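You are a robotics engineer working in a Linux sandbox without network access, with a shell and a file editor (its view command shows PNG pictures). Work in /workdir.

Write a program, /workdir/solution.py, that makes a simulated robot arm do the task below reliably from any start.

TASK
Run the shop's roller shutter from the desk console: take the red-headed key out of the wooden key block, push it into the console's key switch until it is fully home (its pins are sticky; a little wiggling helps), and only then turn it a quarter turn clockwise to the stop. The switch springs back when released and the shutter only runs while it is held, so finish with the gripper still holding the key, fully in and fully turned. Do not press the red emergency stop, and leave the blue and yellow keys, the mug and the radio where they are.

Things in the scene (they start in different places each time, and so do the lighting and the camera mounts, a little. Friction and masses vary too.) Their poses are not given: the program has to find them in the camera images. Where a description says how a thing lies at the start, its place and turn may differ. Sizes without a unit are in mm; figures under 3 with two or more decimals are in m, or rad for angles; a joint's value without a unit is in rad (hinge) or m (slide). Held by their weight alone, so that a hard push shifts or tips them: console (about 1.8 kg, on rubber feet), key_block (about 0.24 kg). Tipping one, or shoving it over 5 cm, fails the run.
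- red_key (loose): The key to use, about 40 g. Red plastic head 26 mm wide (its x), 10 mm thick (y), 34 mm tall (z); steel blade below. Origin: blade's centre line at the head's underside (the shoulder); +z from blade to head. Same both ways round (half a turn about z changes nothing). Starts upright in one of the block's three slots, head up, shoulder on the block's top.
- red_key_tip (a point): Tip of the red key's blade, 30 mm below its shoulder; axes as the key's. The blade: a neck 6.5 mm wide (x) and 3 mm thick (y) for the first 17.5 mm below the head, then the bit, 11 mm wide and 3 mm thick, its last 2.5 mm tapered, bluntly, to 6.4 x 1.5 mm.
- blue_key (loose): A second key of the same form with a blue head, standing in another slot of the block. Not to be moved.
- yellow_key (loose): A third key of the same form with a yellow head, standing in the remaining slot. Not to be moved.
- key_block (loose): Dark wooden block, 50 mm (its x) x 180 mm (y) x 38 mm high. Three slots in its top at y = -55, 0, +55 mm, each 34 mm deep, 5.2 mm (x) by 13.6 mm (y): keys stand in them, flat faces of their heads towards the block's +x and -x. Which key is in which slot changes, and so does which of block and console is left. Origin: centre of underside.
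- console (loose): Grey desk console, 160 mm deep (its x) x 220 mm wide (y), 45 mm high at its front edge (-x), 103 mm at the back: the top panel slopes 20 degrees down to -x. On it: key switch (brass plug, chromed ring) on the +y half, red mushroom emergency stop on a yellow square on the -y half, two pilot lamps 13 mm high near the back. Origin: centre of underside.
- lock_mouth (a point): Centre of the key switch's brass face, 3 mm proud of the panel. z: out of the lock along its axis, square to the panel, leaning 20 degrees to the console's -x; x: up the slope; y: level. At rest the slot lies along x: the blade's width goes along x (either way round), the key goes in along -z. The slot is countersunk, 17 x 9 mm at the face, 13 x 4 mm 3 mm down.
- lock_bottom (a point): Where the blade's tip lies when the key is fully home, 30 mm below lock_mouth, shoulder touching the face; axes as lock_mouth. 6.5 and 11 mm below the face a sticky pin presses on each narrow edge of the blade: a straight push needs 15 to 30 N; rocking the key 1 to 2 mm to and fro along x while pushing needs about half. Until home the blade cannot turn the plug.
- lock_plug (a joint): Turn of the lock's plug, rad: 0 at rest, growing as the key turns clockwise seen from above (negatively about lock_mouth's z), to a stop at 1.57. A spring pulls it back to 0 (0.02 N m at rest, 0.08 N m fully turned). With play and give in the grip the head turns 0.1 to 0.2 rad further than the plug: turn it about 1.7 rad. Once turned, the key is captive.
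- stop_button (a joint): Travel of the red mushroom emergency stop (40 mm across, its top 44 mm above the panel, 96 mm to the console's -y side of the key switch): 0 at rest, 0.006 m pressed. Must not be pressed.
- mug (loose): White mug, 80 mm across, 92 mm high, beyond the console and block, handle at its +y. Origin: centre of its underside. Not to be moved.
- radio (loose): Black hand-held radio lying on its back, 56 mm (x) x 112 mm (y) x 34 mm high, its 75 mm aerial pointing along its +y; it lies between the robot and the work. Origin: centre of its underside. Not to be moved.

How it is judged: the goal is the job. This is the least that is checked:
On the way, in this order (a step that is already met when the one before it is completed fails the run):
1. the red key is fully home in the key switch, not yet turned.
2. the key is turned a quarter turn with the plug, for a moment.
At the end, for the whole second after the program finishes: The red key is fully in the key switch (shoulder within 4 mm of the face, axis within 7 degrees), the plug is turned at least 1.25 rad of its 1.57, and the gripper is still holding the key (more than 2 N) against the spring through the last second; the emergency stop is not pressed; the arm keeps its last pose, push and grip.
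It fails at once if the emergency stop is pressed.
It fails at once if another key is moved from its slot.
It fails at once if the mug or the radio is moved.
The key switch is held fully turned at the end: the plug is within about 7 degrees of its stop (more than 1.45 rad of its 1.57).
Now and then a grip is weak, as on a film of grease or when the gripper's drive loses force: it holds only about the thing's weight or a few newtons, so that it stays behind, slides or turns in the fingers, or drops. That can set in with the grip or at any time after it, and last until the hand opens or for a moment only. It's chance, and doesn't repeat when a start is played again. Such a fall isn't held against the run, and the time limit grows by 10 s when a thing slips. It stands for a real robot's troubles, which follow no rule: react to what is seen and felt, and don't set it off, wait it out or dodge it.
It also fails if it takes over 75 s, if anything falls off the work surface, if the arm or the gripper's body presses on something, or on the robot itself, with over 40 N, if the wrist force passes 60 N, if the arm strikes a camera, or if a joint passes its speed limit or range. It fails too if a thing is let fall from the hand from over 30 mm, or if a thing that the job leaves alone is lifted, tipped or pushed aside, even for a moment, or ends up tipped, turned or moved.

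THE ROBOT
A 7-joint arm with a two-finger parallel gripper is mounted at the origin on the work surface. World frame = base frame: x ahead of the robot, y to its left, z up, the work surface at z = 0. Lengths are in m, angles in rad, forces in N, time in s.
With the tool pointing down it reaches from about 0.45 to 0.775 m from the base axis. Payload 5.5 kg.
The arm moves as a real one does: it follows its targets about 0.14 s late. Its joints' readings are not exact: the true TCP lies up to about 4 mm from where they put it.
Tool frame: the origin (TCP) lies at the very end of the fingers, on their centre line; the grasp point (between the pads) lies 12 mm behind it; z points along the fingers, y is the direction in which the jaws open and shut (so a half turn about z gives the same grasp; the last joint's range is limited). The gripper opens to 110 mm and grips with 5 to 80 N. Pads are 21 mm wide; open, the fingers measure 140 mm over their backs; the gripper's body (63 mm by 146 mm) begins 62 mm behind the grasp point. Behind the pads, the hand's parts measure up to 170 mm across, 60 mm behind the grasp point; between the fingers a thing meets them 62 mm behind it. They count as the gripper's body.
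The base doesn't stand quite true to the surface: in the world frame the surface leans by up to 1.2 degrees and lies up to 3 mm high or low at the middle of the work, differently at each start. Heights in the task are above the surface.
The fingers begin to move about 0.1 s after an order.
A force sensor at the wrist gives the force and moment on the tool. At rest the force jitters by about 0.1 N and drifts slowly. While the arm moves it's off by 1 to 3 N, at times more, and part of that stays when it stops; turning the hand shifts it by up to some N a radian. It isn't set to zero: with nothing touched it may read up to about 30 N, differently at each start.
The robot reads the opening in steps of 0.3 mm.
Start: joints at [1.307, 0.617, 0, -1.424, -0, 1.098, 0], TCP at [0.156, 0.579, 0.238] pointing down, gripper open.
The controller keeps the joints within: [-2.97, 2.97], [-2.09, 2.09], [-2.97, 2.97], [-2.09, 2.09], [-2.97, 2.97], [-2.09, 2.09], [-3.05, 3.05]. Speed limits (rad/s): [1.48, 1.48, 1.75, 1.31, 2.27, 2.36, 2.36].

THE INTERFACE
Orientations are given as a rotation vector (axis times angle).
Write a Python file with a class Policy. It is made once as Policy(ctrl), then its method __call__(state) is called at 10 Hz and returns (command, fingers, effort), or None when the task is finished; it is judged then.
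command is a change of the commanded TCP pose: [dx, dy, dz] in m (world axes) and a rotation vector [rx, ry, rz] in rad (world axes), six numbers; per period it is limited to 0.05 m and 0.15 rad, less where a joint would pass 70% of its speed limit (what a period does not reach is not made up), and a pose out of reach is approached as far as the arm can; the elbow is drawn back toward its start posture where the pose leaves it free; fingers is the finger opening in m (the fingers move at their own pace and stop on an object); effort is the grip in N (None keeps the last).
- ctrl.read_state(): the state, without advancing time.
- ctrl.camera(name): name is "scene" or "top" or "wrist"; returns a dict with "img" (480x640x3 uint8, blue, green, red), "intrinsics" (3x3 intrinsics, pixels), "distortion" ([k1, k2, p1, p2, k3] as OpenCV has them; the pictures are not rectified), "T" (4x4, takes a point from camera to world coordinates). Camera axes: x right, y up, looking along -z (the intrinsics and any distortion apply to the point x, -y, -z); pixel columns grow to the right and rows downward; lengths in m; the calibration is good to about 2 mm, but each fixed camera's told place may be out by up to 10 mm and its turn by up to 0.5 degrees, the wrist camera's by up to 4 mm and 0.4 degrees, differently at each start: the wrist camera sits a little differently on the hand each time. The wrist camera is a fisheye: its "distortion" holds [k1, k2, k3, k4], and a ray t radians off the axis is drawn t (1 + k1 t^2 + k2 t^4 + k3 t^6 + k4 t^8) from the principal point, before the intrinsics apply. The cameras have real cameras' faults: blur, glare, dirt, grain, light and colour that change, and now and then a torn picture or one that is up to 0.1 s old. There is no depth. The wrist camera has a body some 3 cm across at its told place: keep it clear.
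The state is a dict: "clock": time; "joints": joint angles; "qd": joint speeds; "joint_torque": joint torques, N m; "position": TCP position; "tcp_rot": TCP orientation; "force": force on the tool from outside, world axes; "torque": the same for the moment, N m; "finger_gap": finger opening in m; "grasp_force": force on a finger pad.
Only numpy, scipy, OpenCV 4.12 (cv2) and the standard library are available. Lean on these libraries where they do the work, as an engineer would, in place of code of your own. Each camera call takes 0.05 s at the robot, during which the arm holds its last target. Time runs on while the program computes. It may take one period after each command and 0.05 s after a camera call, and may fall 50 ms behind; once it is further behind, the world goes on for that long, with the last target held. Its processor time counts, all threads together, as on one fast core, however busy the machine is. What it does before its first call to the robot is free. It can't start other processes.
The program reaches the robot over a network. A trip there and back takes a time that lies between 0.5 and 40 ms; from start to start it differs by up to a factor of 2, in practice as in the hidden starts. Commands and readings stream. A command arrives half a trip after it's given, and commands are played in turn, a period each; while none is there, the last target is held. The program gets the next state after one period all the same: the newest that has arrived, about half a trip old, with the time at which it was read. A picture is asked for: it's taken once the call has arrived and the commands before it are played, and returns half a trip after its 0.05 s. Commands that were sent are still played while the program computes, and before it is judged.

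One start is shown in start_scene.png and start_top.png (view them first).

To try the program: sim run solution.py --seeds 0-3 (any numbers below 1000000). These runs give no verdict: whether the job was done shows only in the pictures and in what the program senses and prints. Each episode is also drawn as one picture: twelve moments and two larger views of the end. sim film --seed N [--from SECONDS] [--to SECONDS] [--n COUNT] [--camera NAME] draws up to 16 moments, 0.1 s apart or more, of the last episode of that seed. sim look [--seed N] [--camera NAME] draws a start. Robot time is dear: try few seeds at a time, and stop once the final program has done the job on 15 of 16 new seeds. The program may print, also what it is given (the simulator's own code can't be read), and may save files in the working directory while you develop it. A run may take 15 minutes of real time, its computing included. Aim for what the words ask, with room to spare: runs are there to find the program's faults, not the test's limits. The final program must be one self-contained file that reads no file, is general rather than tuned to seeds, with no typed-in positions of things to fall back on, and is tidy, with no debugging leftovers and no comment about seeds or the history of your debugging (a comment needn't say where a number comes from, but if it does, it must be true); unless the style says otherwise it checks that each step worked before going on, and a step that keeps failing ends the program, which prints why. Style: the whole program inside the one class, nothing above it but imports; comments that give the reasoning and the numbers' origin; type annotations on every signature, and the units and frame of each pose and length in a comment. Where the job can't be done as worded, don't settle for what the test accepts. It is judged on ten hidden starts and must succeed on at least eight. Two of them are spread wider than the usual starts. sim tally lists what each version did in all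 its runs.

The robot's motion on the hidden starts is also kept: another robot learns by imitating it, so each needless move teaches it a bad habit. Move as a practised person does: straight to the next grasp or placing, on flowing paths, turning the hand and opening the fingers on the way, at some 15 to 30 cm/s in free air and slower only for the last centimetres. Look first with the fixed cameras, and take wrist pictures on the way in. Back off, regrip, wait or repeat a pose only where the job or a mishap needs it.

View /workdir/start_scene.png

View /workdir/start_top.png

```bash
cd /workdir; ls -la; sim --help; sim run --help; sim look --help; sim film --help; nproc; python3 -V
```

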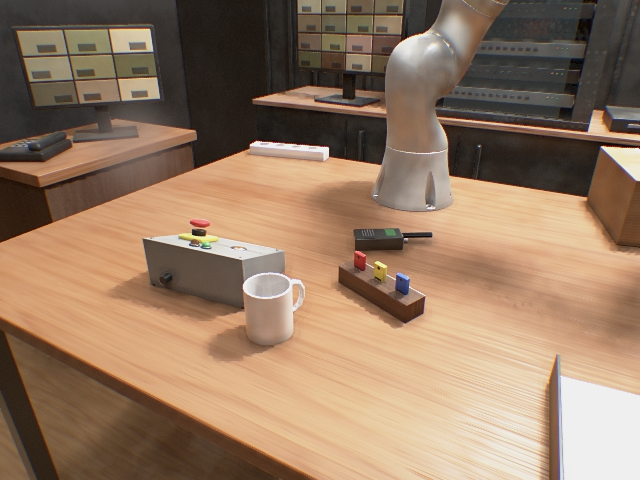

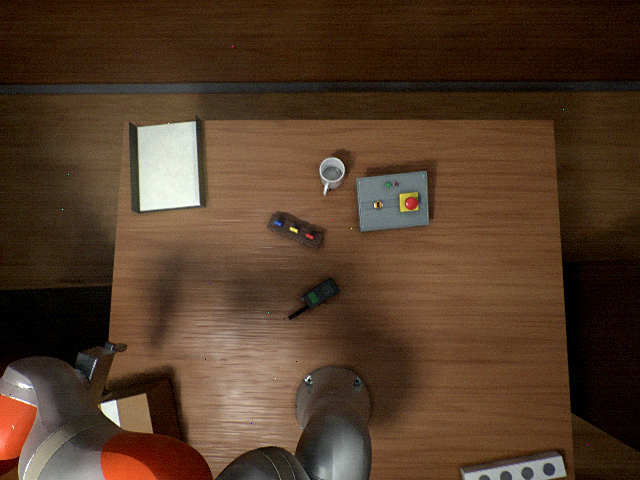

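```text
total 984
drwxr-xr-x  3 agent agent   4096 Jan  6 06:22 .
drwxr-xr-x 23 root  root    4096 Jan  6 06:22 ..
drwxr-xr-x  2 agent agent   4096 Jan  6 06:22 pics
-rw-r--r--  1 agent agent 413590 Jan  1  1970 start_scene.png
-rw-r--r--  1 agent agent 581120 Jan  1  1970 start_top.png
usage: sim [-h] {run,look,film,tally} ...

positional arguments:
  {run,look,film,tally}

options:
  -h, --help            show this help message and exit
usage: sim run [-h] [--seeds SEEDS] [--film] program

positional arguments:
  program

options:
  -h, --help     show this help message and exit
  --seeds SEEDS
  --film
usage: sim look [-h] [--seed SEED] [--camera CAMERA]

options:
  -h, --help       show this help message and exit
  --seed SEED
  --camera CAMERA
usage: sim film [-h] [--seed SEED] [--from START] [--to STOP] [--n N]
                [--camera CAMERA]

options:
  -h, --help       show this help message and exit
  --seed SEED
  --from START
  --to STOP
  --n N
  --camera CAMERA
4
Python 3.13.15
```

```bash
cd /workdir; mkdir -p d; cat > probe.py <<'E'
import numpy as np, cv2, pickle, time, os
class Policy:
    def __init__(s,ctrl):
        s.c=ctrl
        st=ctrl.read_state()
        d={n:ctrl.camera(n) for n in ("scene","top","wrist")}
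        d['st']=st
        k=len([f for f in os.listdir('/workdir/d') if f.startswith('p')])
        pickle.dump(d,open(f'/workdir/d/p{time.time():.3f}.pk','wb'))
        np.set_printoptions(precision=4,suppress=True)
        print(st)
        for n in ("scene","top","wrist"): print(n,{k:v for k,v in d[n].items() if k!='img'})
    def __call__(s,st): return None
E
sim run probe.py --seeds 0-1; ls d pics; sim tally
```

```text
seed 0: ran (1.53 s)
  peaks (forces smoothed over 0.04 s; joint_speed as a share of its limit): {'wrist_N': 0.04, 'joint_speed': 0.0}
  printed:
    {'clock': 0.0, 'joints': array([ 1.307 ,  0.6173,  0.0001, -1.4244, -0.    ,  1.0982,  0.0001]), 'qd': array([-0.0016, -0.0007, -0.0017, -0.0001,  0.001 ,  0.0025,  0.0003]), 'joint_torque': array([ -0.2257, -60.7806,  -0.5437,  24.4984,  -0.6383,   0.0402,
             0.0072]), 'position': array([0.1564, 0.5793, 0.2375]), 'tcp_rot': array([-1.9091,  2.4933,  0.0017]), 'force': array([  6.3427,  12.3739, -20.7381]), 'torque': array([ 0.5263, -0.0485,  0.1307]), 'grasp_force': 0.0, 'finger_gap': 0.110622}
    scene {'intrinsics': array([[463.7067,   0.    , 321.42  ],
           [  0.    , 463.8733, 239.5933],
           [  0.    ,   0.    ,   1.    ]]), 'distortion': array([ 0.0087, -0.0566, -0.0003,  0.0001,  0.0376]), 'T': array([[-0.455 , -0.4056,  0.7927,  1.2623],
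           [ 0.8902, -0.2285,  0.3941,  0.3702],
           [ 0.0213,  0.885 ,  0.4651,  0.5071],
           [ 0.    ,  0.    ,  0.    ,  1.    ]])}
    top {'intrinsics': array([[366.18,   0.  , 321.49],
           [  0.  , 366.23, 235.12],
           [  0.  ,   0.  ,   1.  ]]), 'distortion': array([-0.033 ,  0.0374,  0.0003, -0.0001, -0.013 ]), 'T': array([[ 0.0082,  0.9921, -0.1249,  0.4056],
           [-0.9999,  0.0067, -0.0124,  0.0014],
           [-0.0115,  0.125 ,  0.9921,  1.2356],
           [ 0.    ,  0.    ,  0.    ,  1.    ]])}
    wrist {'intrinsics': array([[247.696,   0.   , 322.44 ],
           [  0.   , 247.84 , 260.308],
           [  0.   ,   0.   ,   1.   ]]), 'distortion': array([-0.0238,  0.0027, -0.0012, -0.0003]), 'T': array([[ 0.9657,  0.249 ,  0.0733,  0.1933],
           [-0.2595,  0.9268,  0.2715,  0.6443],
           [-0.0003, -0.2812,  0.9597,  0.375 ],
           [ 0.    ,  0.    ,  0.    ,  1.    ]])}
seed 1: ran (1.57 s)
  peaks (forces smoothed over 0.04 s; joint_speed as a share of its limit): {'wrist_N': 0.02, 'joint_speed': 0.0}
  printed:
    {'clock': 0.0, 'joints': array([ 1.307 ,  0.6173,  0.    , -1.4244,  0.    ,  1.0983, -0.    ]), 'qd': array([-0.0016, -0.0001,  0.0018,  0.0015,  0.0011,  0.0019,  0.0007]), 'joint_torque': array([ -0.9782, -60.2258,  -0.8952,  24.764 ,  -0.6741,  -0.0113,
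             0.007 ]), 'position': array([0.1564, 0.5793, 0.2375]), 'tcp_rot': array([-1.9093,  2.4933,  0.0015]), 'force': array([  1.8933, -11.6657,  -5.3441]), 'torque': array([ 0.0183, -0.0628,  0.1324]), 'grasp_force': 0.0, 'finger_gap': 0.110622}
    scene {'intrinsics': array([[463.7067,   0.    , 321.42  ],
           [  0.    , 463.8733, 239.5933],
           [  0.    ,   0.    ,   1.    ]]), 'distortion': array([ 0.0087, -0.0566, -0.0003,  0.0001,  0.0376]), 'T': array([[-0.487 , -0.415 ,  0.7685,  1.2561],
           [ 0.8733, -0.2212,  0.434 ,  0.3983],
           [-0.0102,  0.8825,  0.4702,  0.4851],
           [ 0.    ,  0.    ,  0.    ,  1.    ]])}
    top {'intrinsics': array([[366.18,   0.  , 321.49],
           [  0.  , 366.23, 235.12],
           [  0.  ,   0.  ,   1.  ]]), 'distortion': array([-0.033 ,  0.0374,  0.0003, -0.0001, -0.013 ]), 'T': array([[ 0.0148,  0.9934, -0.1133,  0.4197],
           [-0.9996,  0.0174,  0.0224,  0.0386],
           [ 0.0242,  0.113 ,  0.9933,  1.2139],
           [ 0.    ,  0.    ,  0.    ,  1.    ]])}
    wrist {'intrinsics': array([[247.696,   0.   , 322.44 ],
           [  0.   , 247.84 , 260.308],
           [  0.   ,   0.   ,   1.   ]]), 'distortion': array([-0.0238,  0.0027, -0.0012, -0.0003]), 'T': array([[ 0.9657,  0.249 ,  0.0733,  0.1933],
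           [-0.2595,  0.9268,  0.2715,  0.6443],
           [-0.0003, -0.2812,  0.9597,  0.375 ],
           [ 0.    ,  0.    ,  0.    ,  1.    ]])}
2 run
d:
p1799216583.088.pk
p1799216583.346.pk

pics:
version 1, probe.py: 2 runs, on seeds 0-1; peak wrist force 0 N, highest fall 0 mm, largest shift of a thing to be left alone 0 mm
The program as it stands hasn't run.
```

```bash
cd /workdir; sim run probe.py --seeds 2-15 >/dev/null; ls pics; cat > v.py <<'E'
import pickle,glob,cv2,numpy as np
D=[pickle.load(open(f,'rb')) for f in sorted(glob.glob('d/p*.pk'))]
print(len(D))
t=[cv2.resize(d['top']['img'][90:330,170:490],None,fx=1.5,fy=1.5,interpolation=cv2.INTER_CUBIC) for d in D]
cv2.imwrite('a.png',np.vstack([np.hstack(t[i*4:i*4+4]) for i in range(4)]))
t=[d['scene']['img'][120:420,60:540] for d in D]
cv2.imwrite('b.png',np.vstack([np.hstack(t[i*4:i*4+4]) for i in range(4)]))
cv2.imwrite('c.png',np.hstack([D[0]['wrist']['img'],D[1]['wrist']['img']]))
E
python3 v.py
```

View /workdir/a.png

View /workdir/b.png

View /workdir/c.png

```text
16
```

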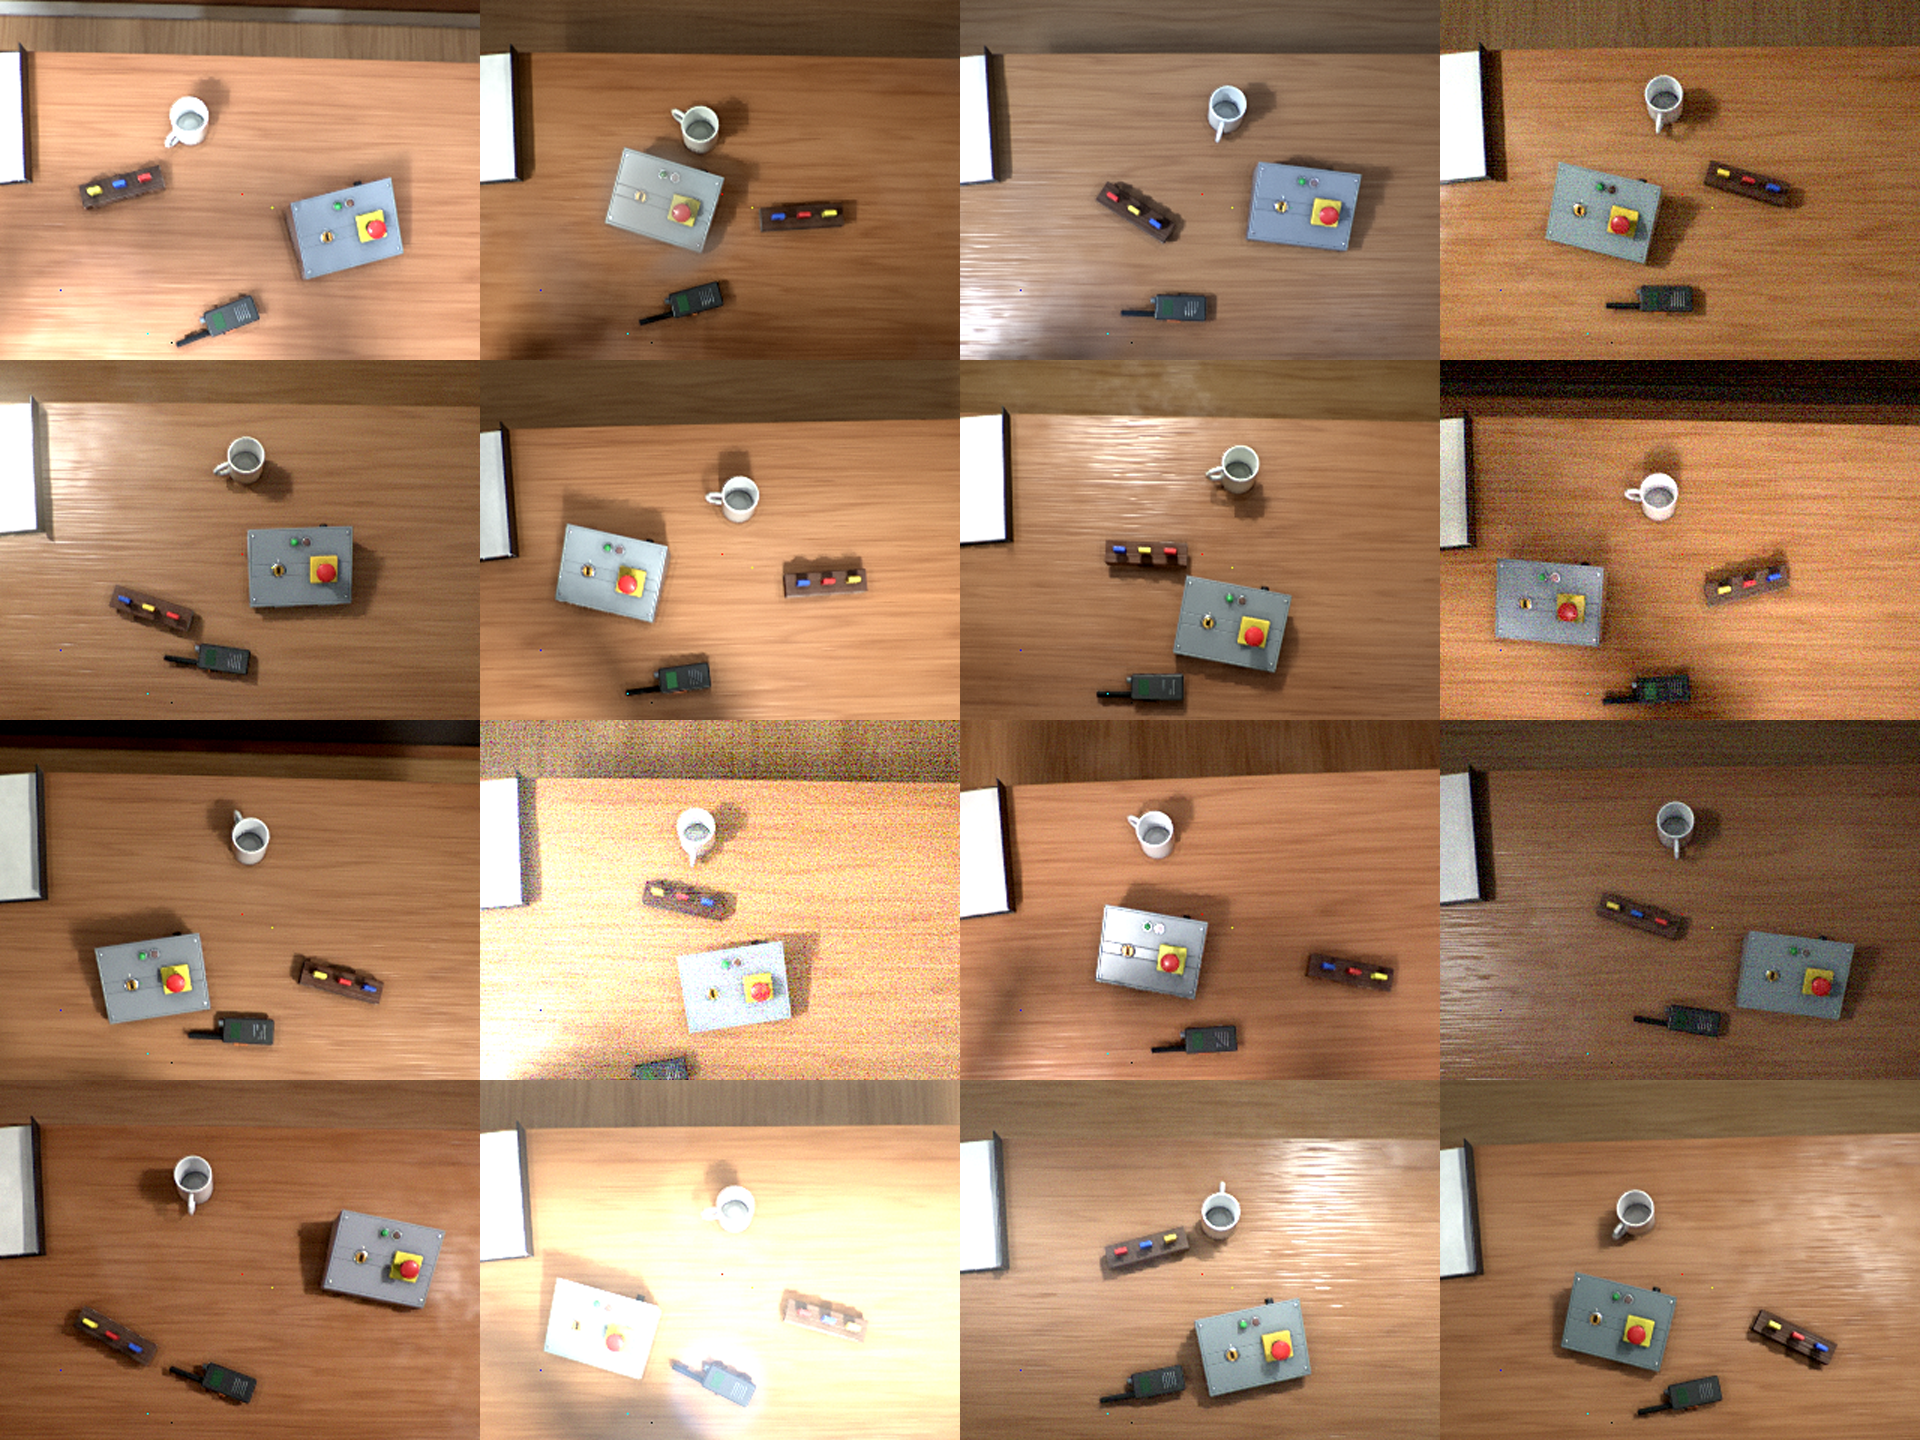

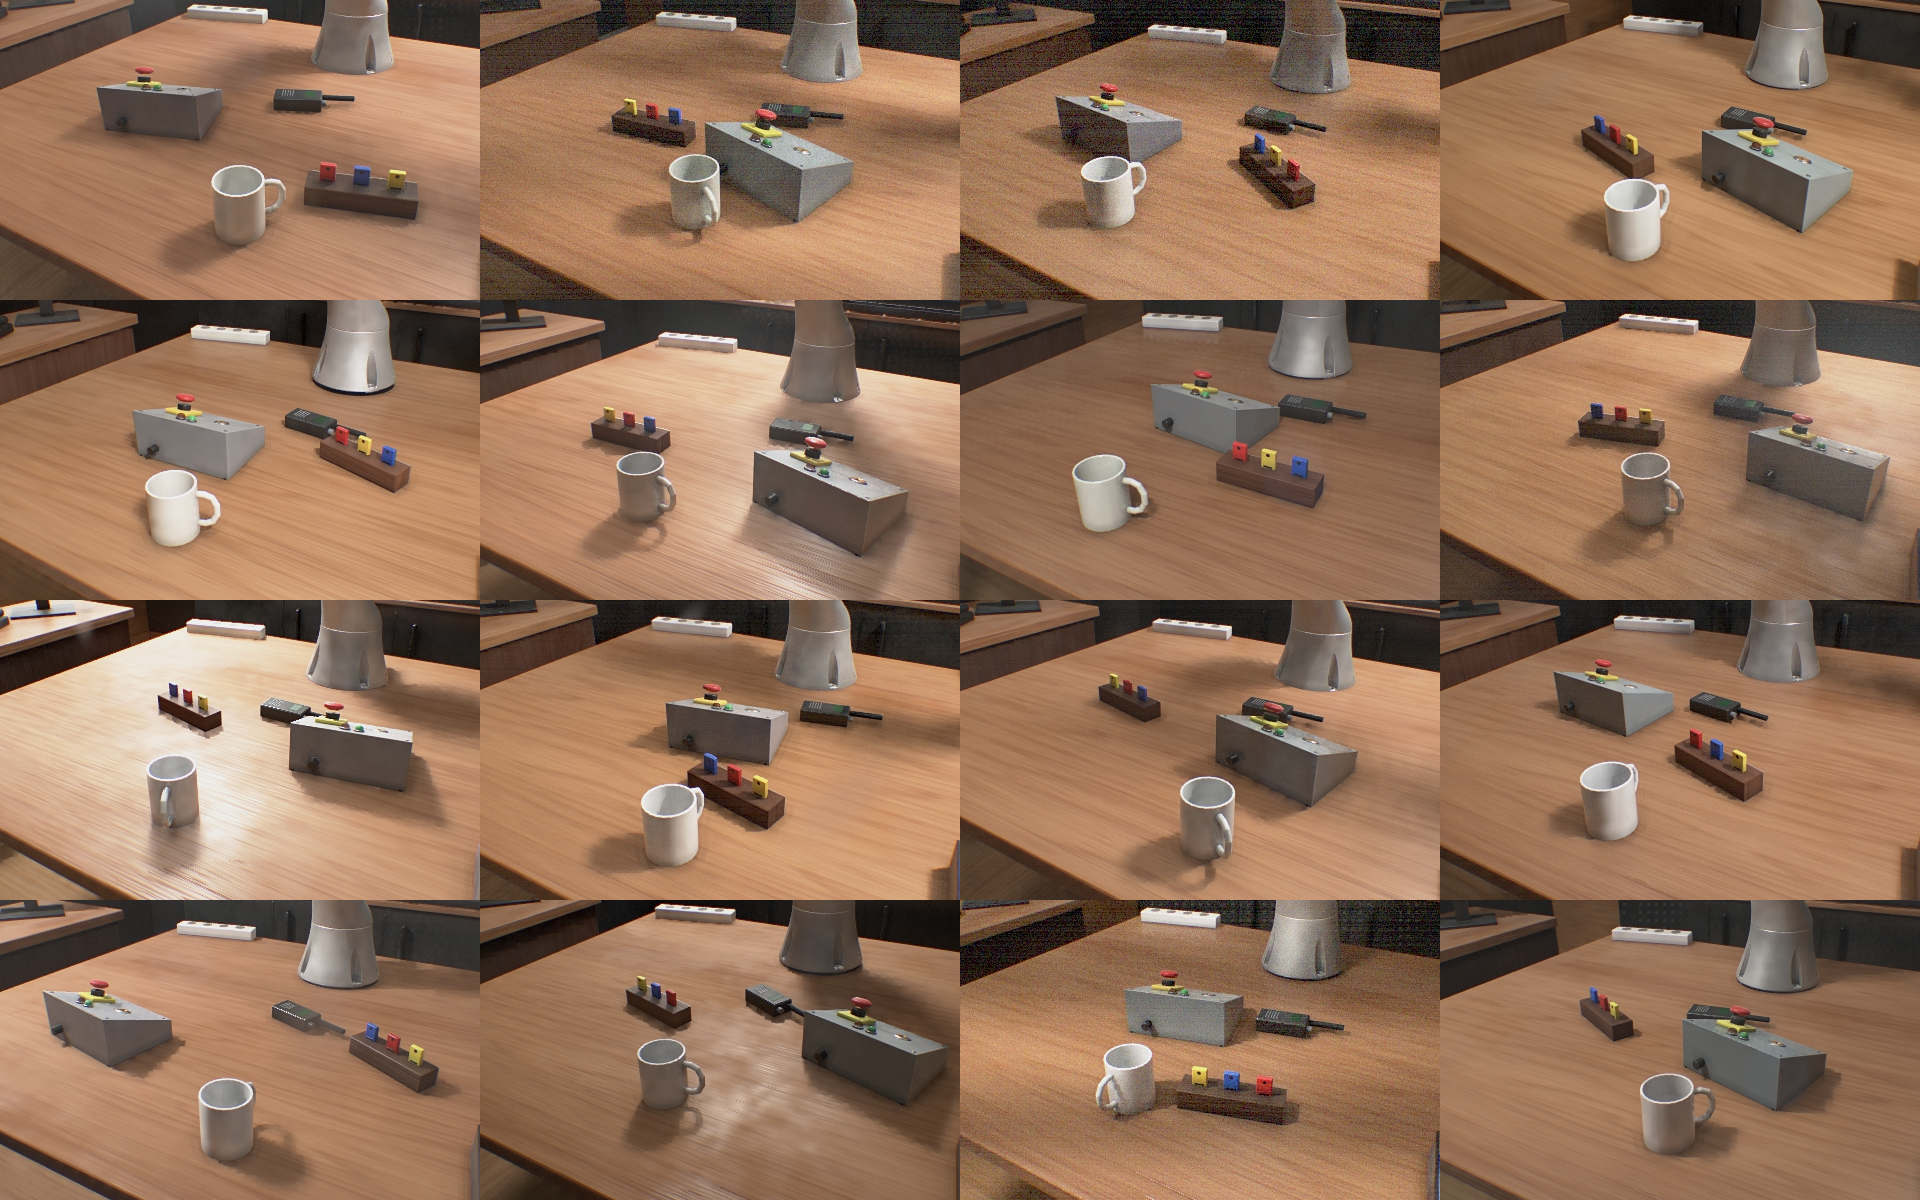

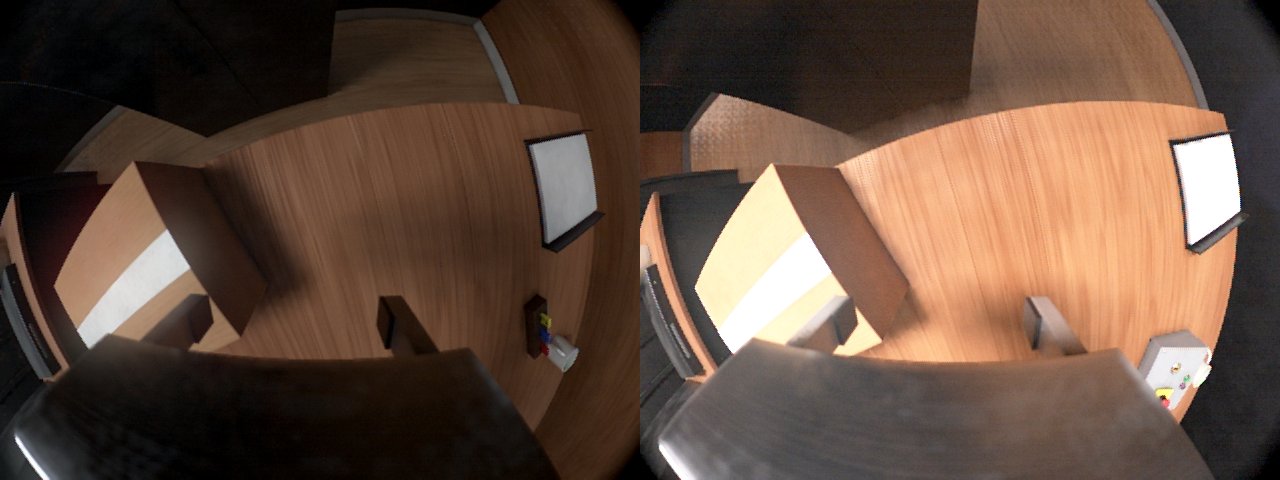

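```bash
cd /workdir; cat > v.py <<'E'
import pickle,glob,cv2,numpy as np
D=[pickle.load(open(f,'rb')) for f in sorted(glob.glob('d/p*.pk'))]
def proj(c,P):
    q=(P-c['T'][:3,3])@c['T'][:3,:3]*[1,-1,-1]
    return cv2.projectPoints(q.reshape(-1,1,3),np.zeros(3),np.zeros(3),c['intrinsics'],c['distortion'])[0].reshape(P.shape[:-1]+(2,)).astype(np.float32)
xs=np.arange(.85,.3,-.0015);ys=np.arange(.36,-.36,-.0015)
X,Y=np.meshgrid(xs,ys,indexing='ij')
t=[]
for d in D:
    uv=proj(d['top'],np.dstack([X,Y,X*0+.075]))
    im=cv2.remap(d['top']['img'],uv[...,0],uv[...,1],cv2.INTER_CUBIC)
    for x in (.4,.5,.6,.7): cv2.line(im,(0,int((.85-x)/.0015)),(480,int((.85-x)/.0015)),(0,0,0),1)
    t.append(im)
cv2.imwrite('a.png',np.vstack([np.hstack(t[i*4:i*4+4]) for i in range(4)]))
for d in D: print(d['top']['T'][:3,3].round(3),d['scene']['T'][:3,3].round(3))
E
python3 v.py
```

View /workdir/a.png

```text
[0.42  0.039 1.214] [1.256 0.398 0.485]
[4.060e-01 1.000e-03 1.236e+00] [1.262 0.37  0.507]
[ 0.406 -0.006  1.242] [1.276 0.391 0.501]
[ 0.397 -0.01   1.216] [1.232 0.398 0.498]
[ 0.405 -0.004  1.244] [1.242 0.403 0.506]
[0.432 0.012 1.238] [1.28  0.397 0.483]
[ 0.372 -0.005  1.221] [1.232 0.378 0.487]
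[0.413 0.017 1.217] [1.272 0.405 0.499]
[0.41 0.03 1.25] [1.267 0.418 0.486]
[0.435 0.021 1.232] [1.238 0.402 0.489]
[ 0.415 -0.003  1.237] [1.279 0.389 0.472]
[0.44  0.02  1.246] [1.238 0.409 0.47 ]
[0.392 0.041 1.217] [1.267 0.414 0.483]
[0.401 0.025 1.244] [1.239 0.395 0.506]
[0.419 0.043 1.222] [1.231 0.421 0.515]
[ 0.429 -0.016  1.239] [1.241 0.38  0.472]
```

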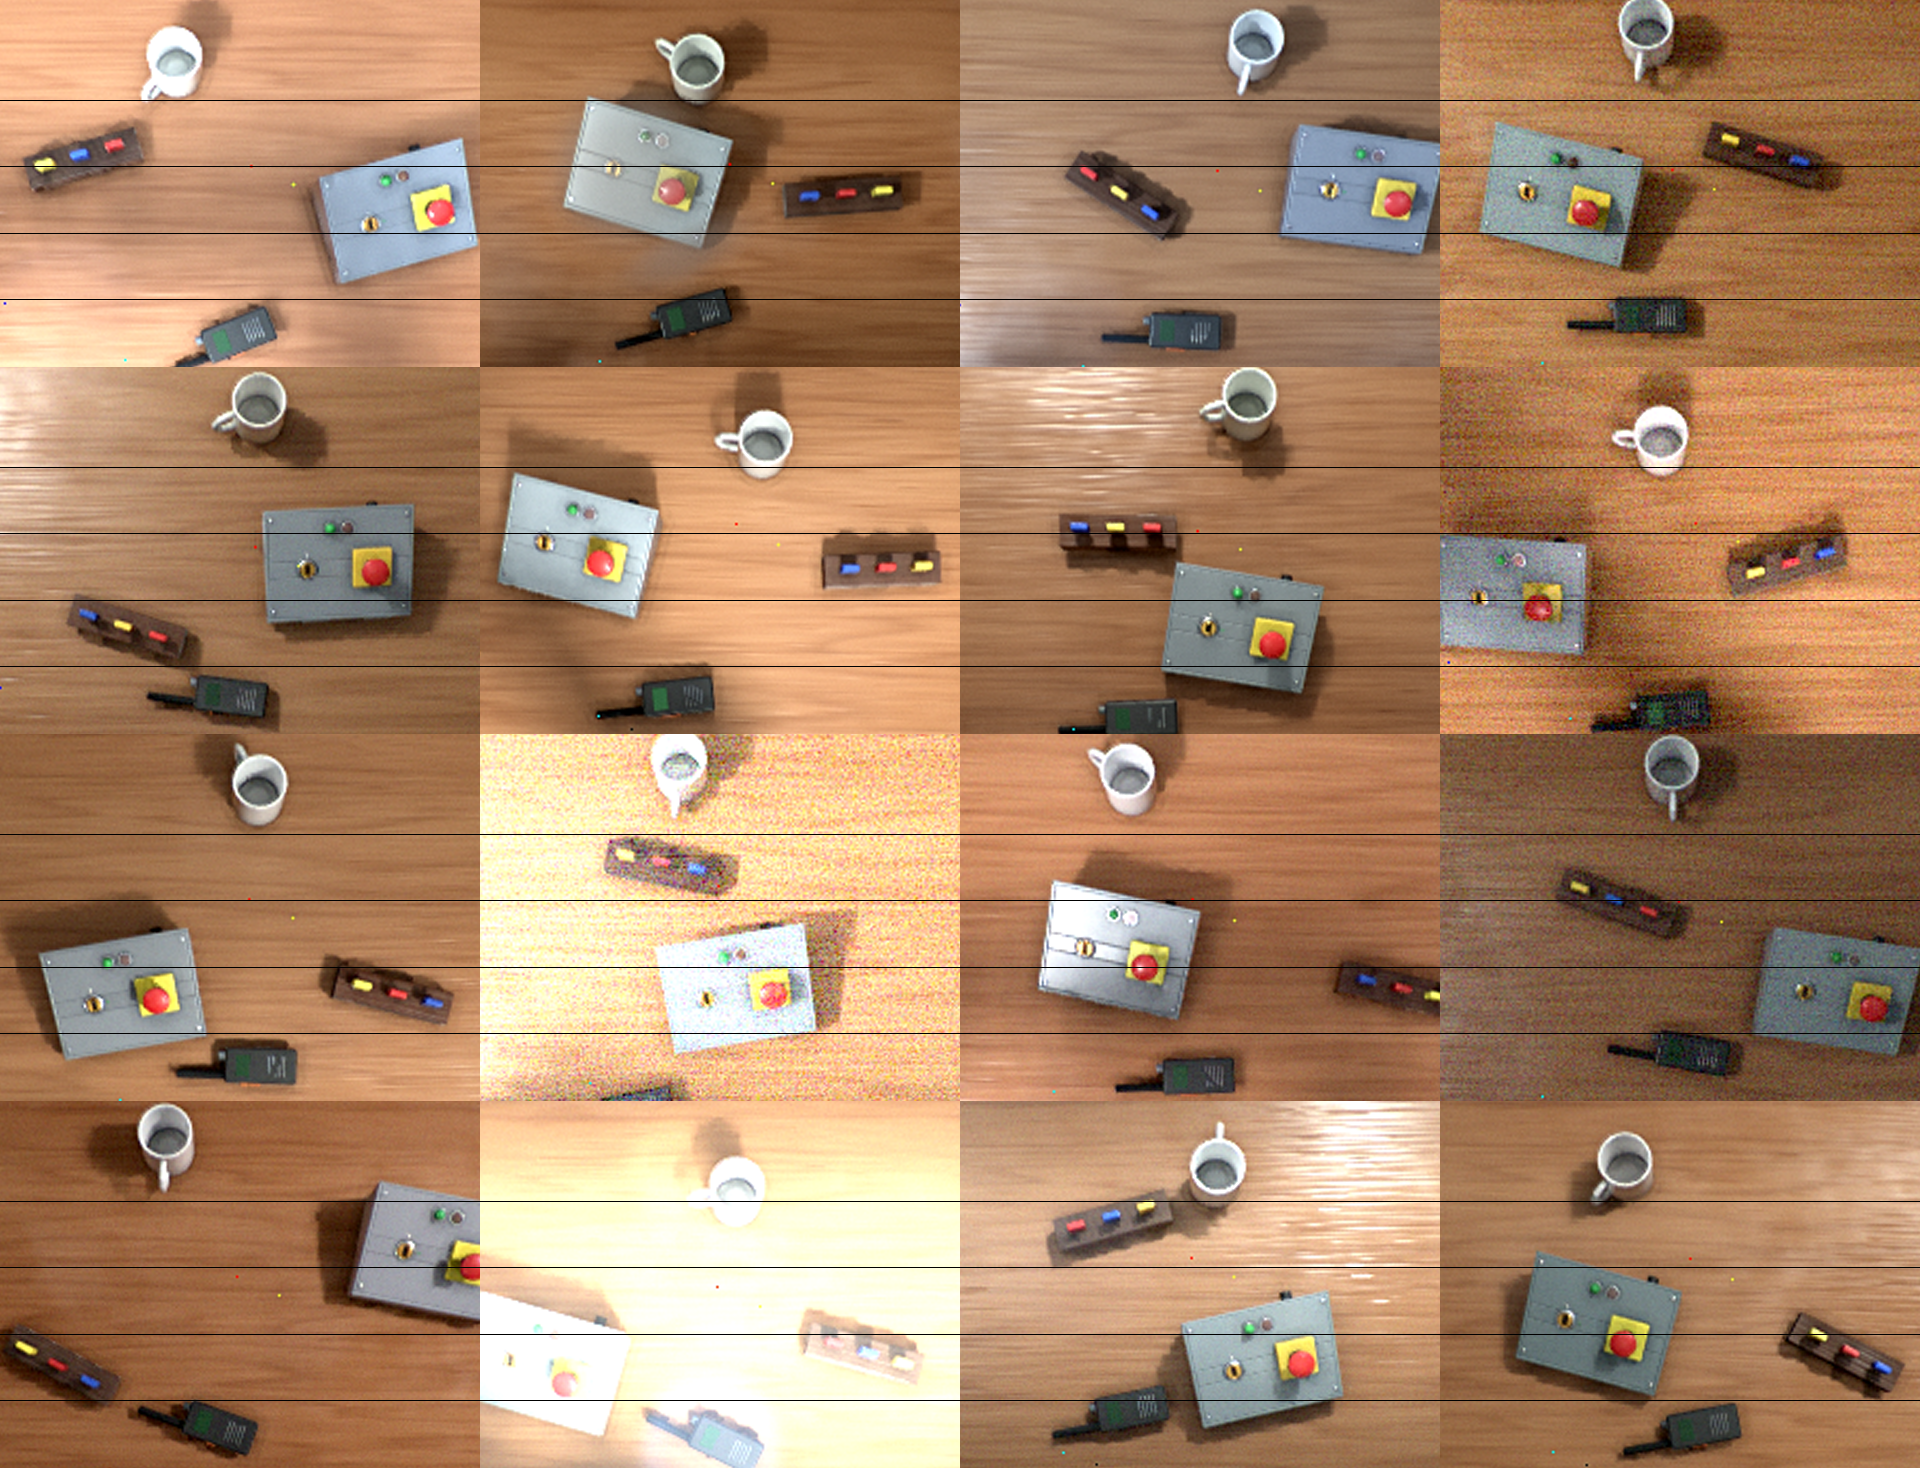

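```bash
cd /workdir; cat > v.py <<'E'
import pickle,glob,cv2,numpy as np
D=[pickle.load(open(f,'rb')) for f in sorted(glob.glob('d/p*.pk'))]
def maps(img):
    f=cv2.GaussianBlur(cv2.medianBlur(img,3).astype(np.float32),(0,0),1.0)
    b,g,r=cv2.split(f)
    s=np.maximum(np.maximum(r,g),b)+20
    red=((r-g)-1.5*np.maximum(g-b,0))/s
    yel=((g-b)-1.5*np.abs(r-g))/s
    blu=(b-np.maximum(r,g)*.5-r*.5)/s
    return np.dstack([blu,yel,red])
for nm,sl,o in (('top',np.s_[90:330,170:490],'a.png'),('scene',np.s_[120:420,60:540],'b.png')):
    t=[cv2.resize(np.clip(maps(d[nm]['img'])[sl]*500,0,255).astype(np.uint8),(480,330)) for d in D]
    cv2.imwrite(o,np.vstack([np.hstack(t[i*4:i*4+4]) for i in range(4)]))
t=[d['wrist']['img'][250:420,60:540] for d in D]
cv2.imwrite('c.png',np.vstack([np.hstack(t[i*4:i*4+4]) for i in range(4)]))
E
python3 v.py
```

View /workdir/a.png

View /workdir/b.png

View /workdir/c.png

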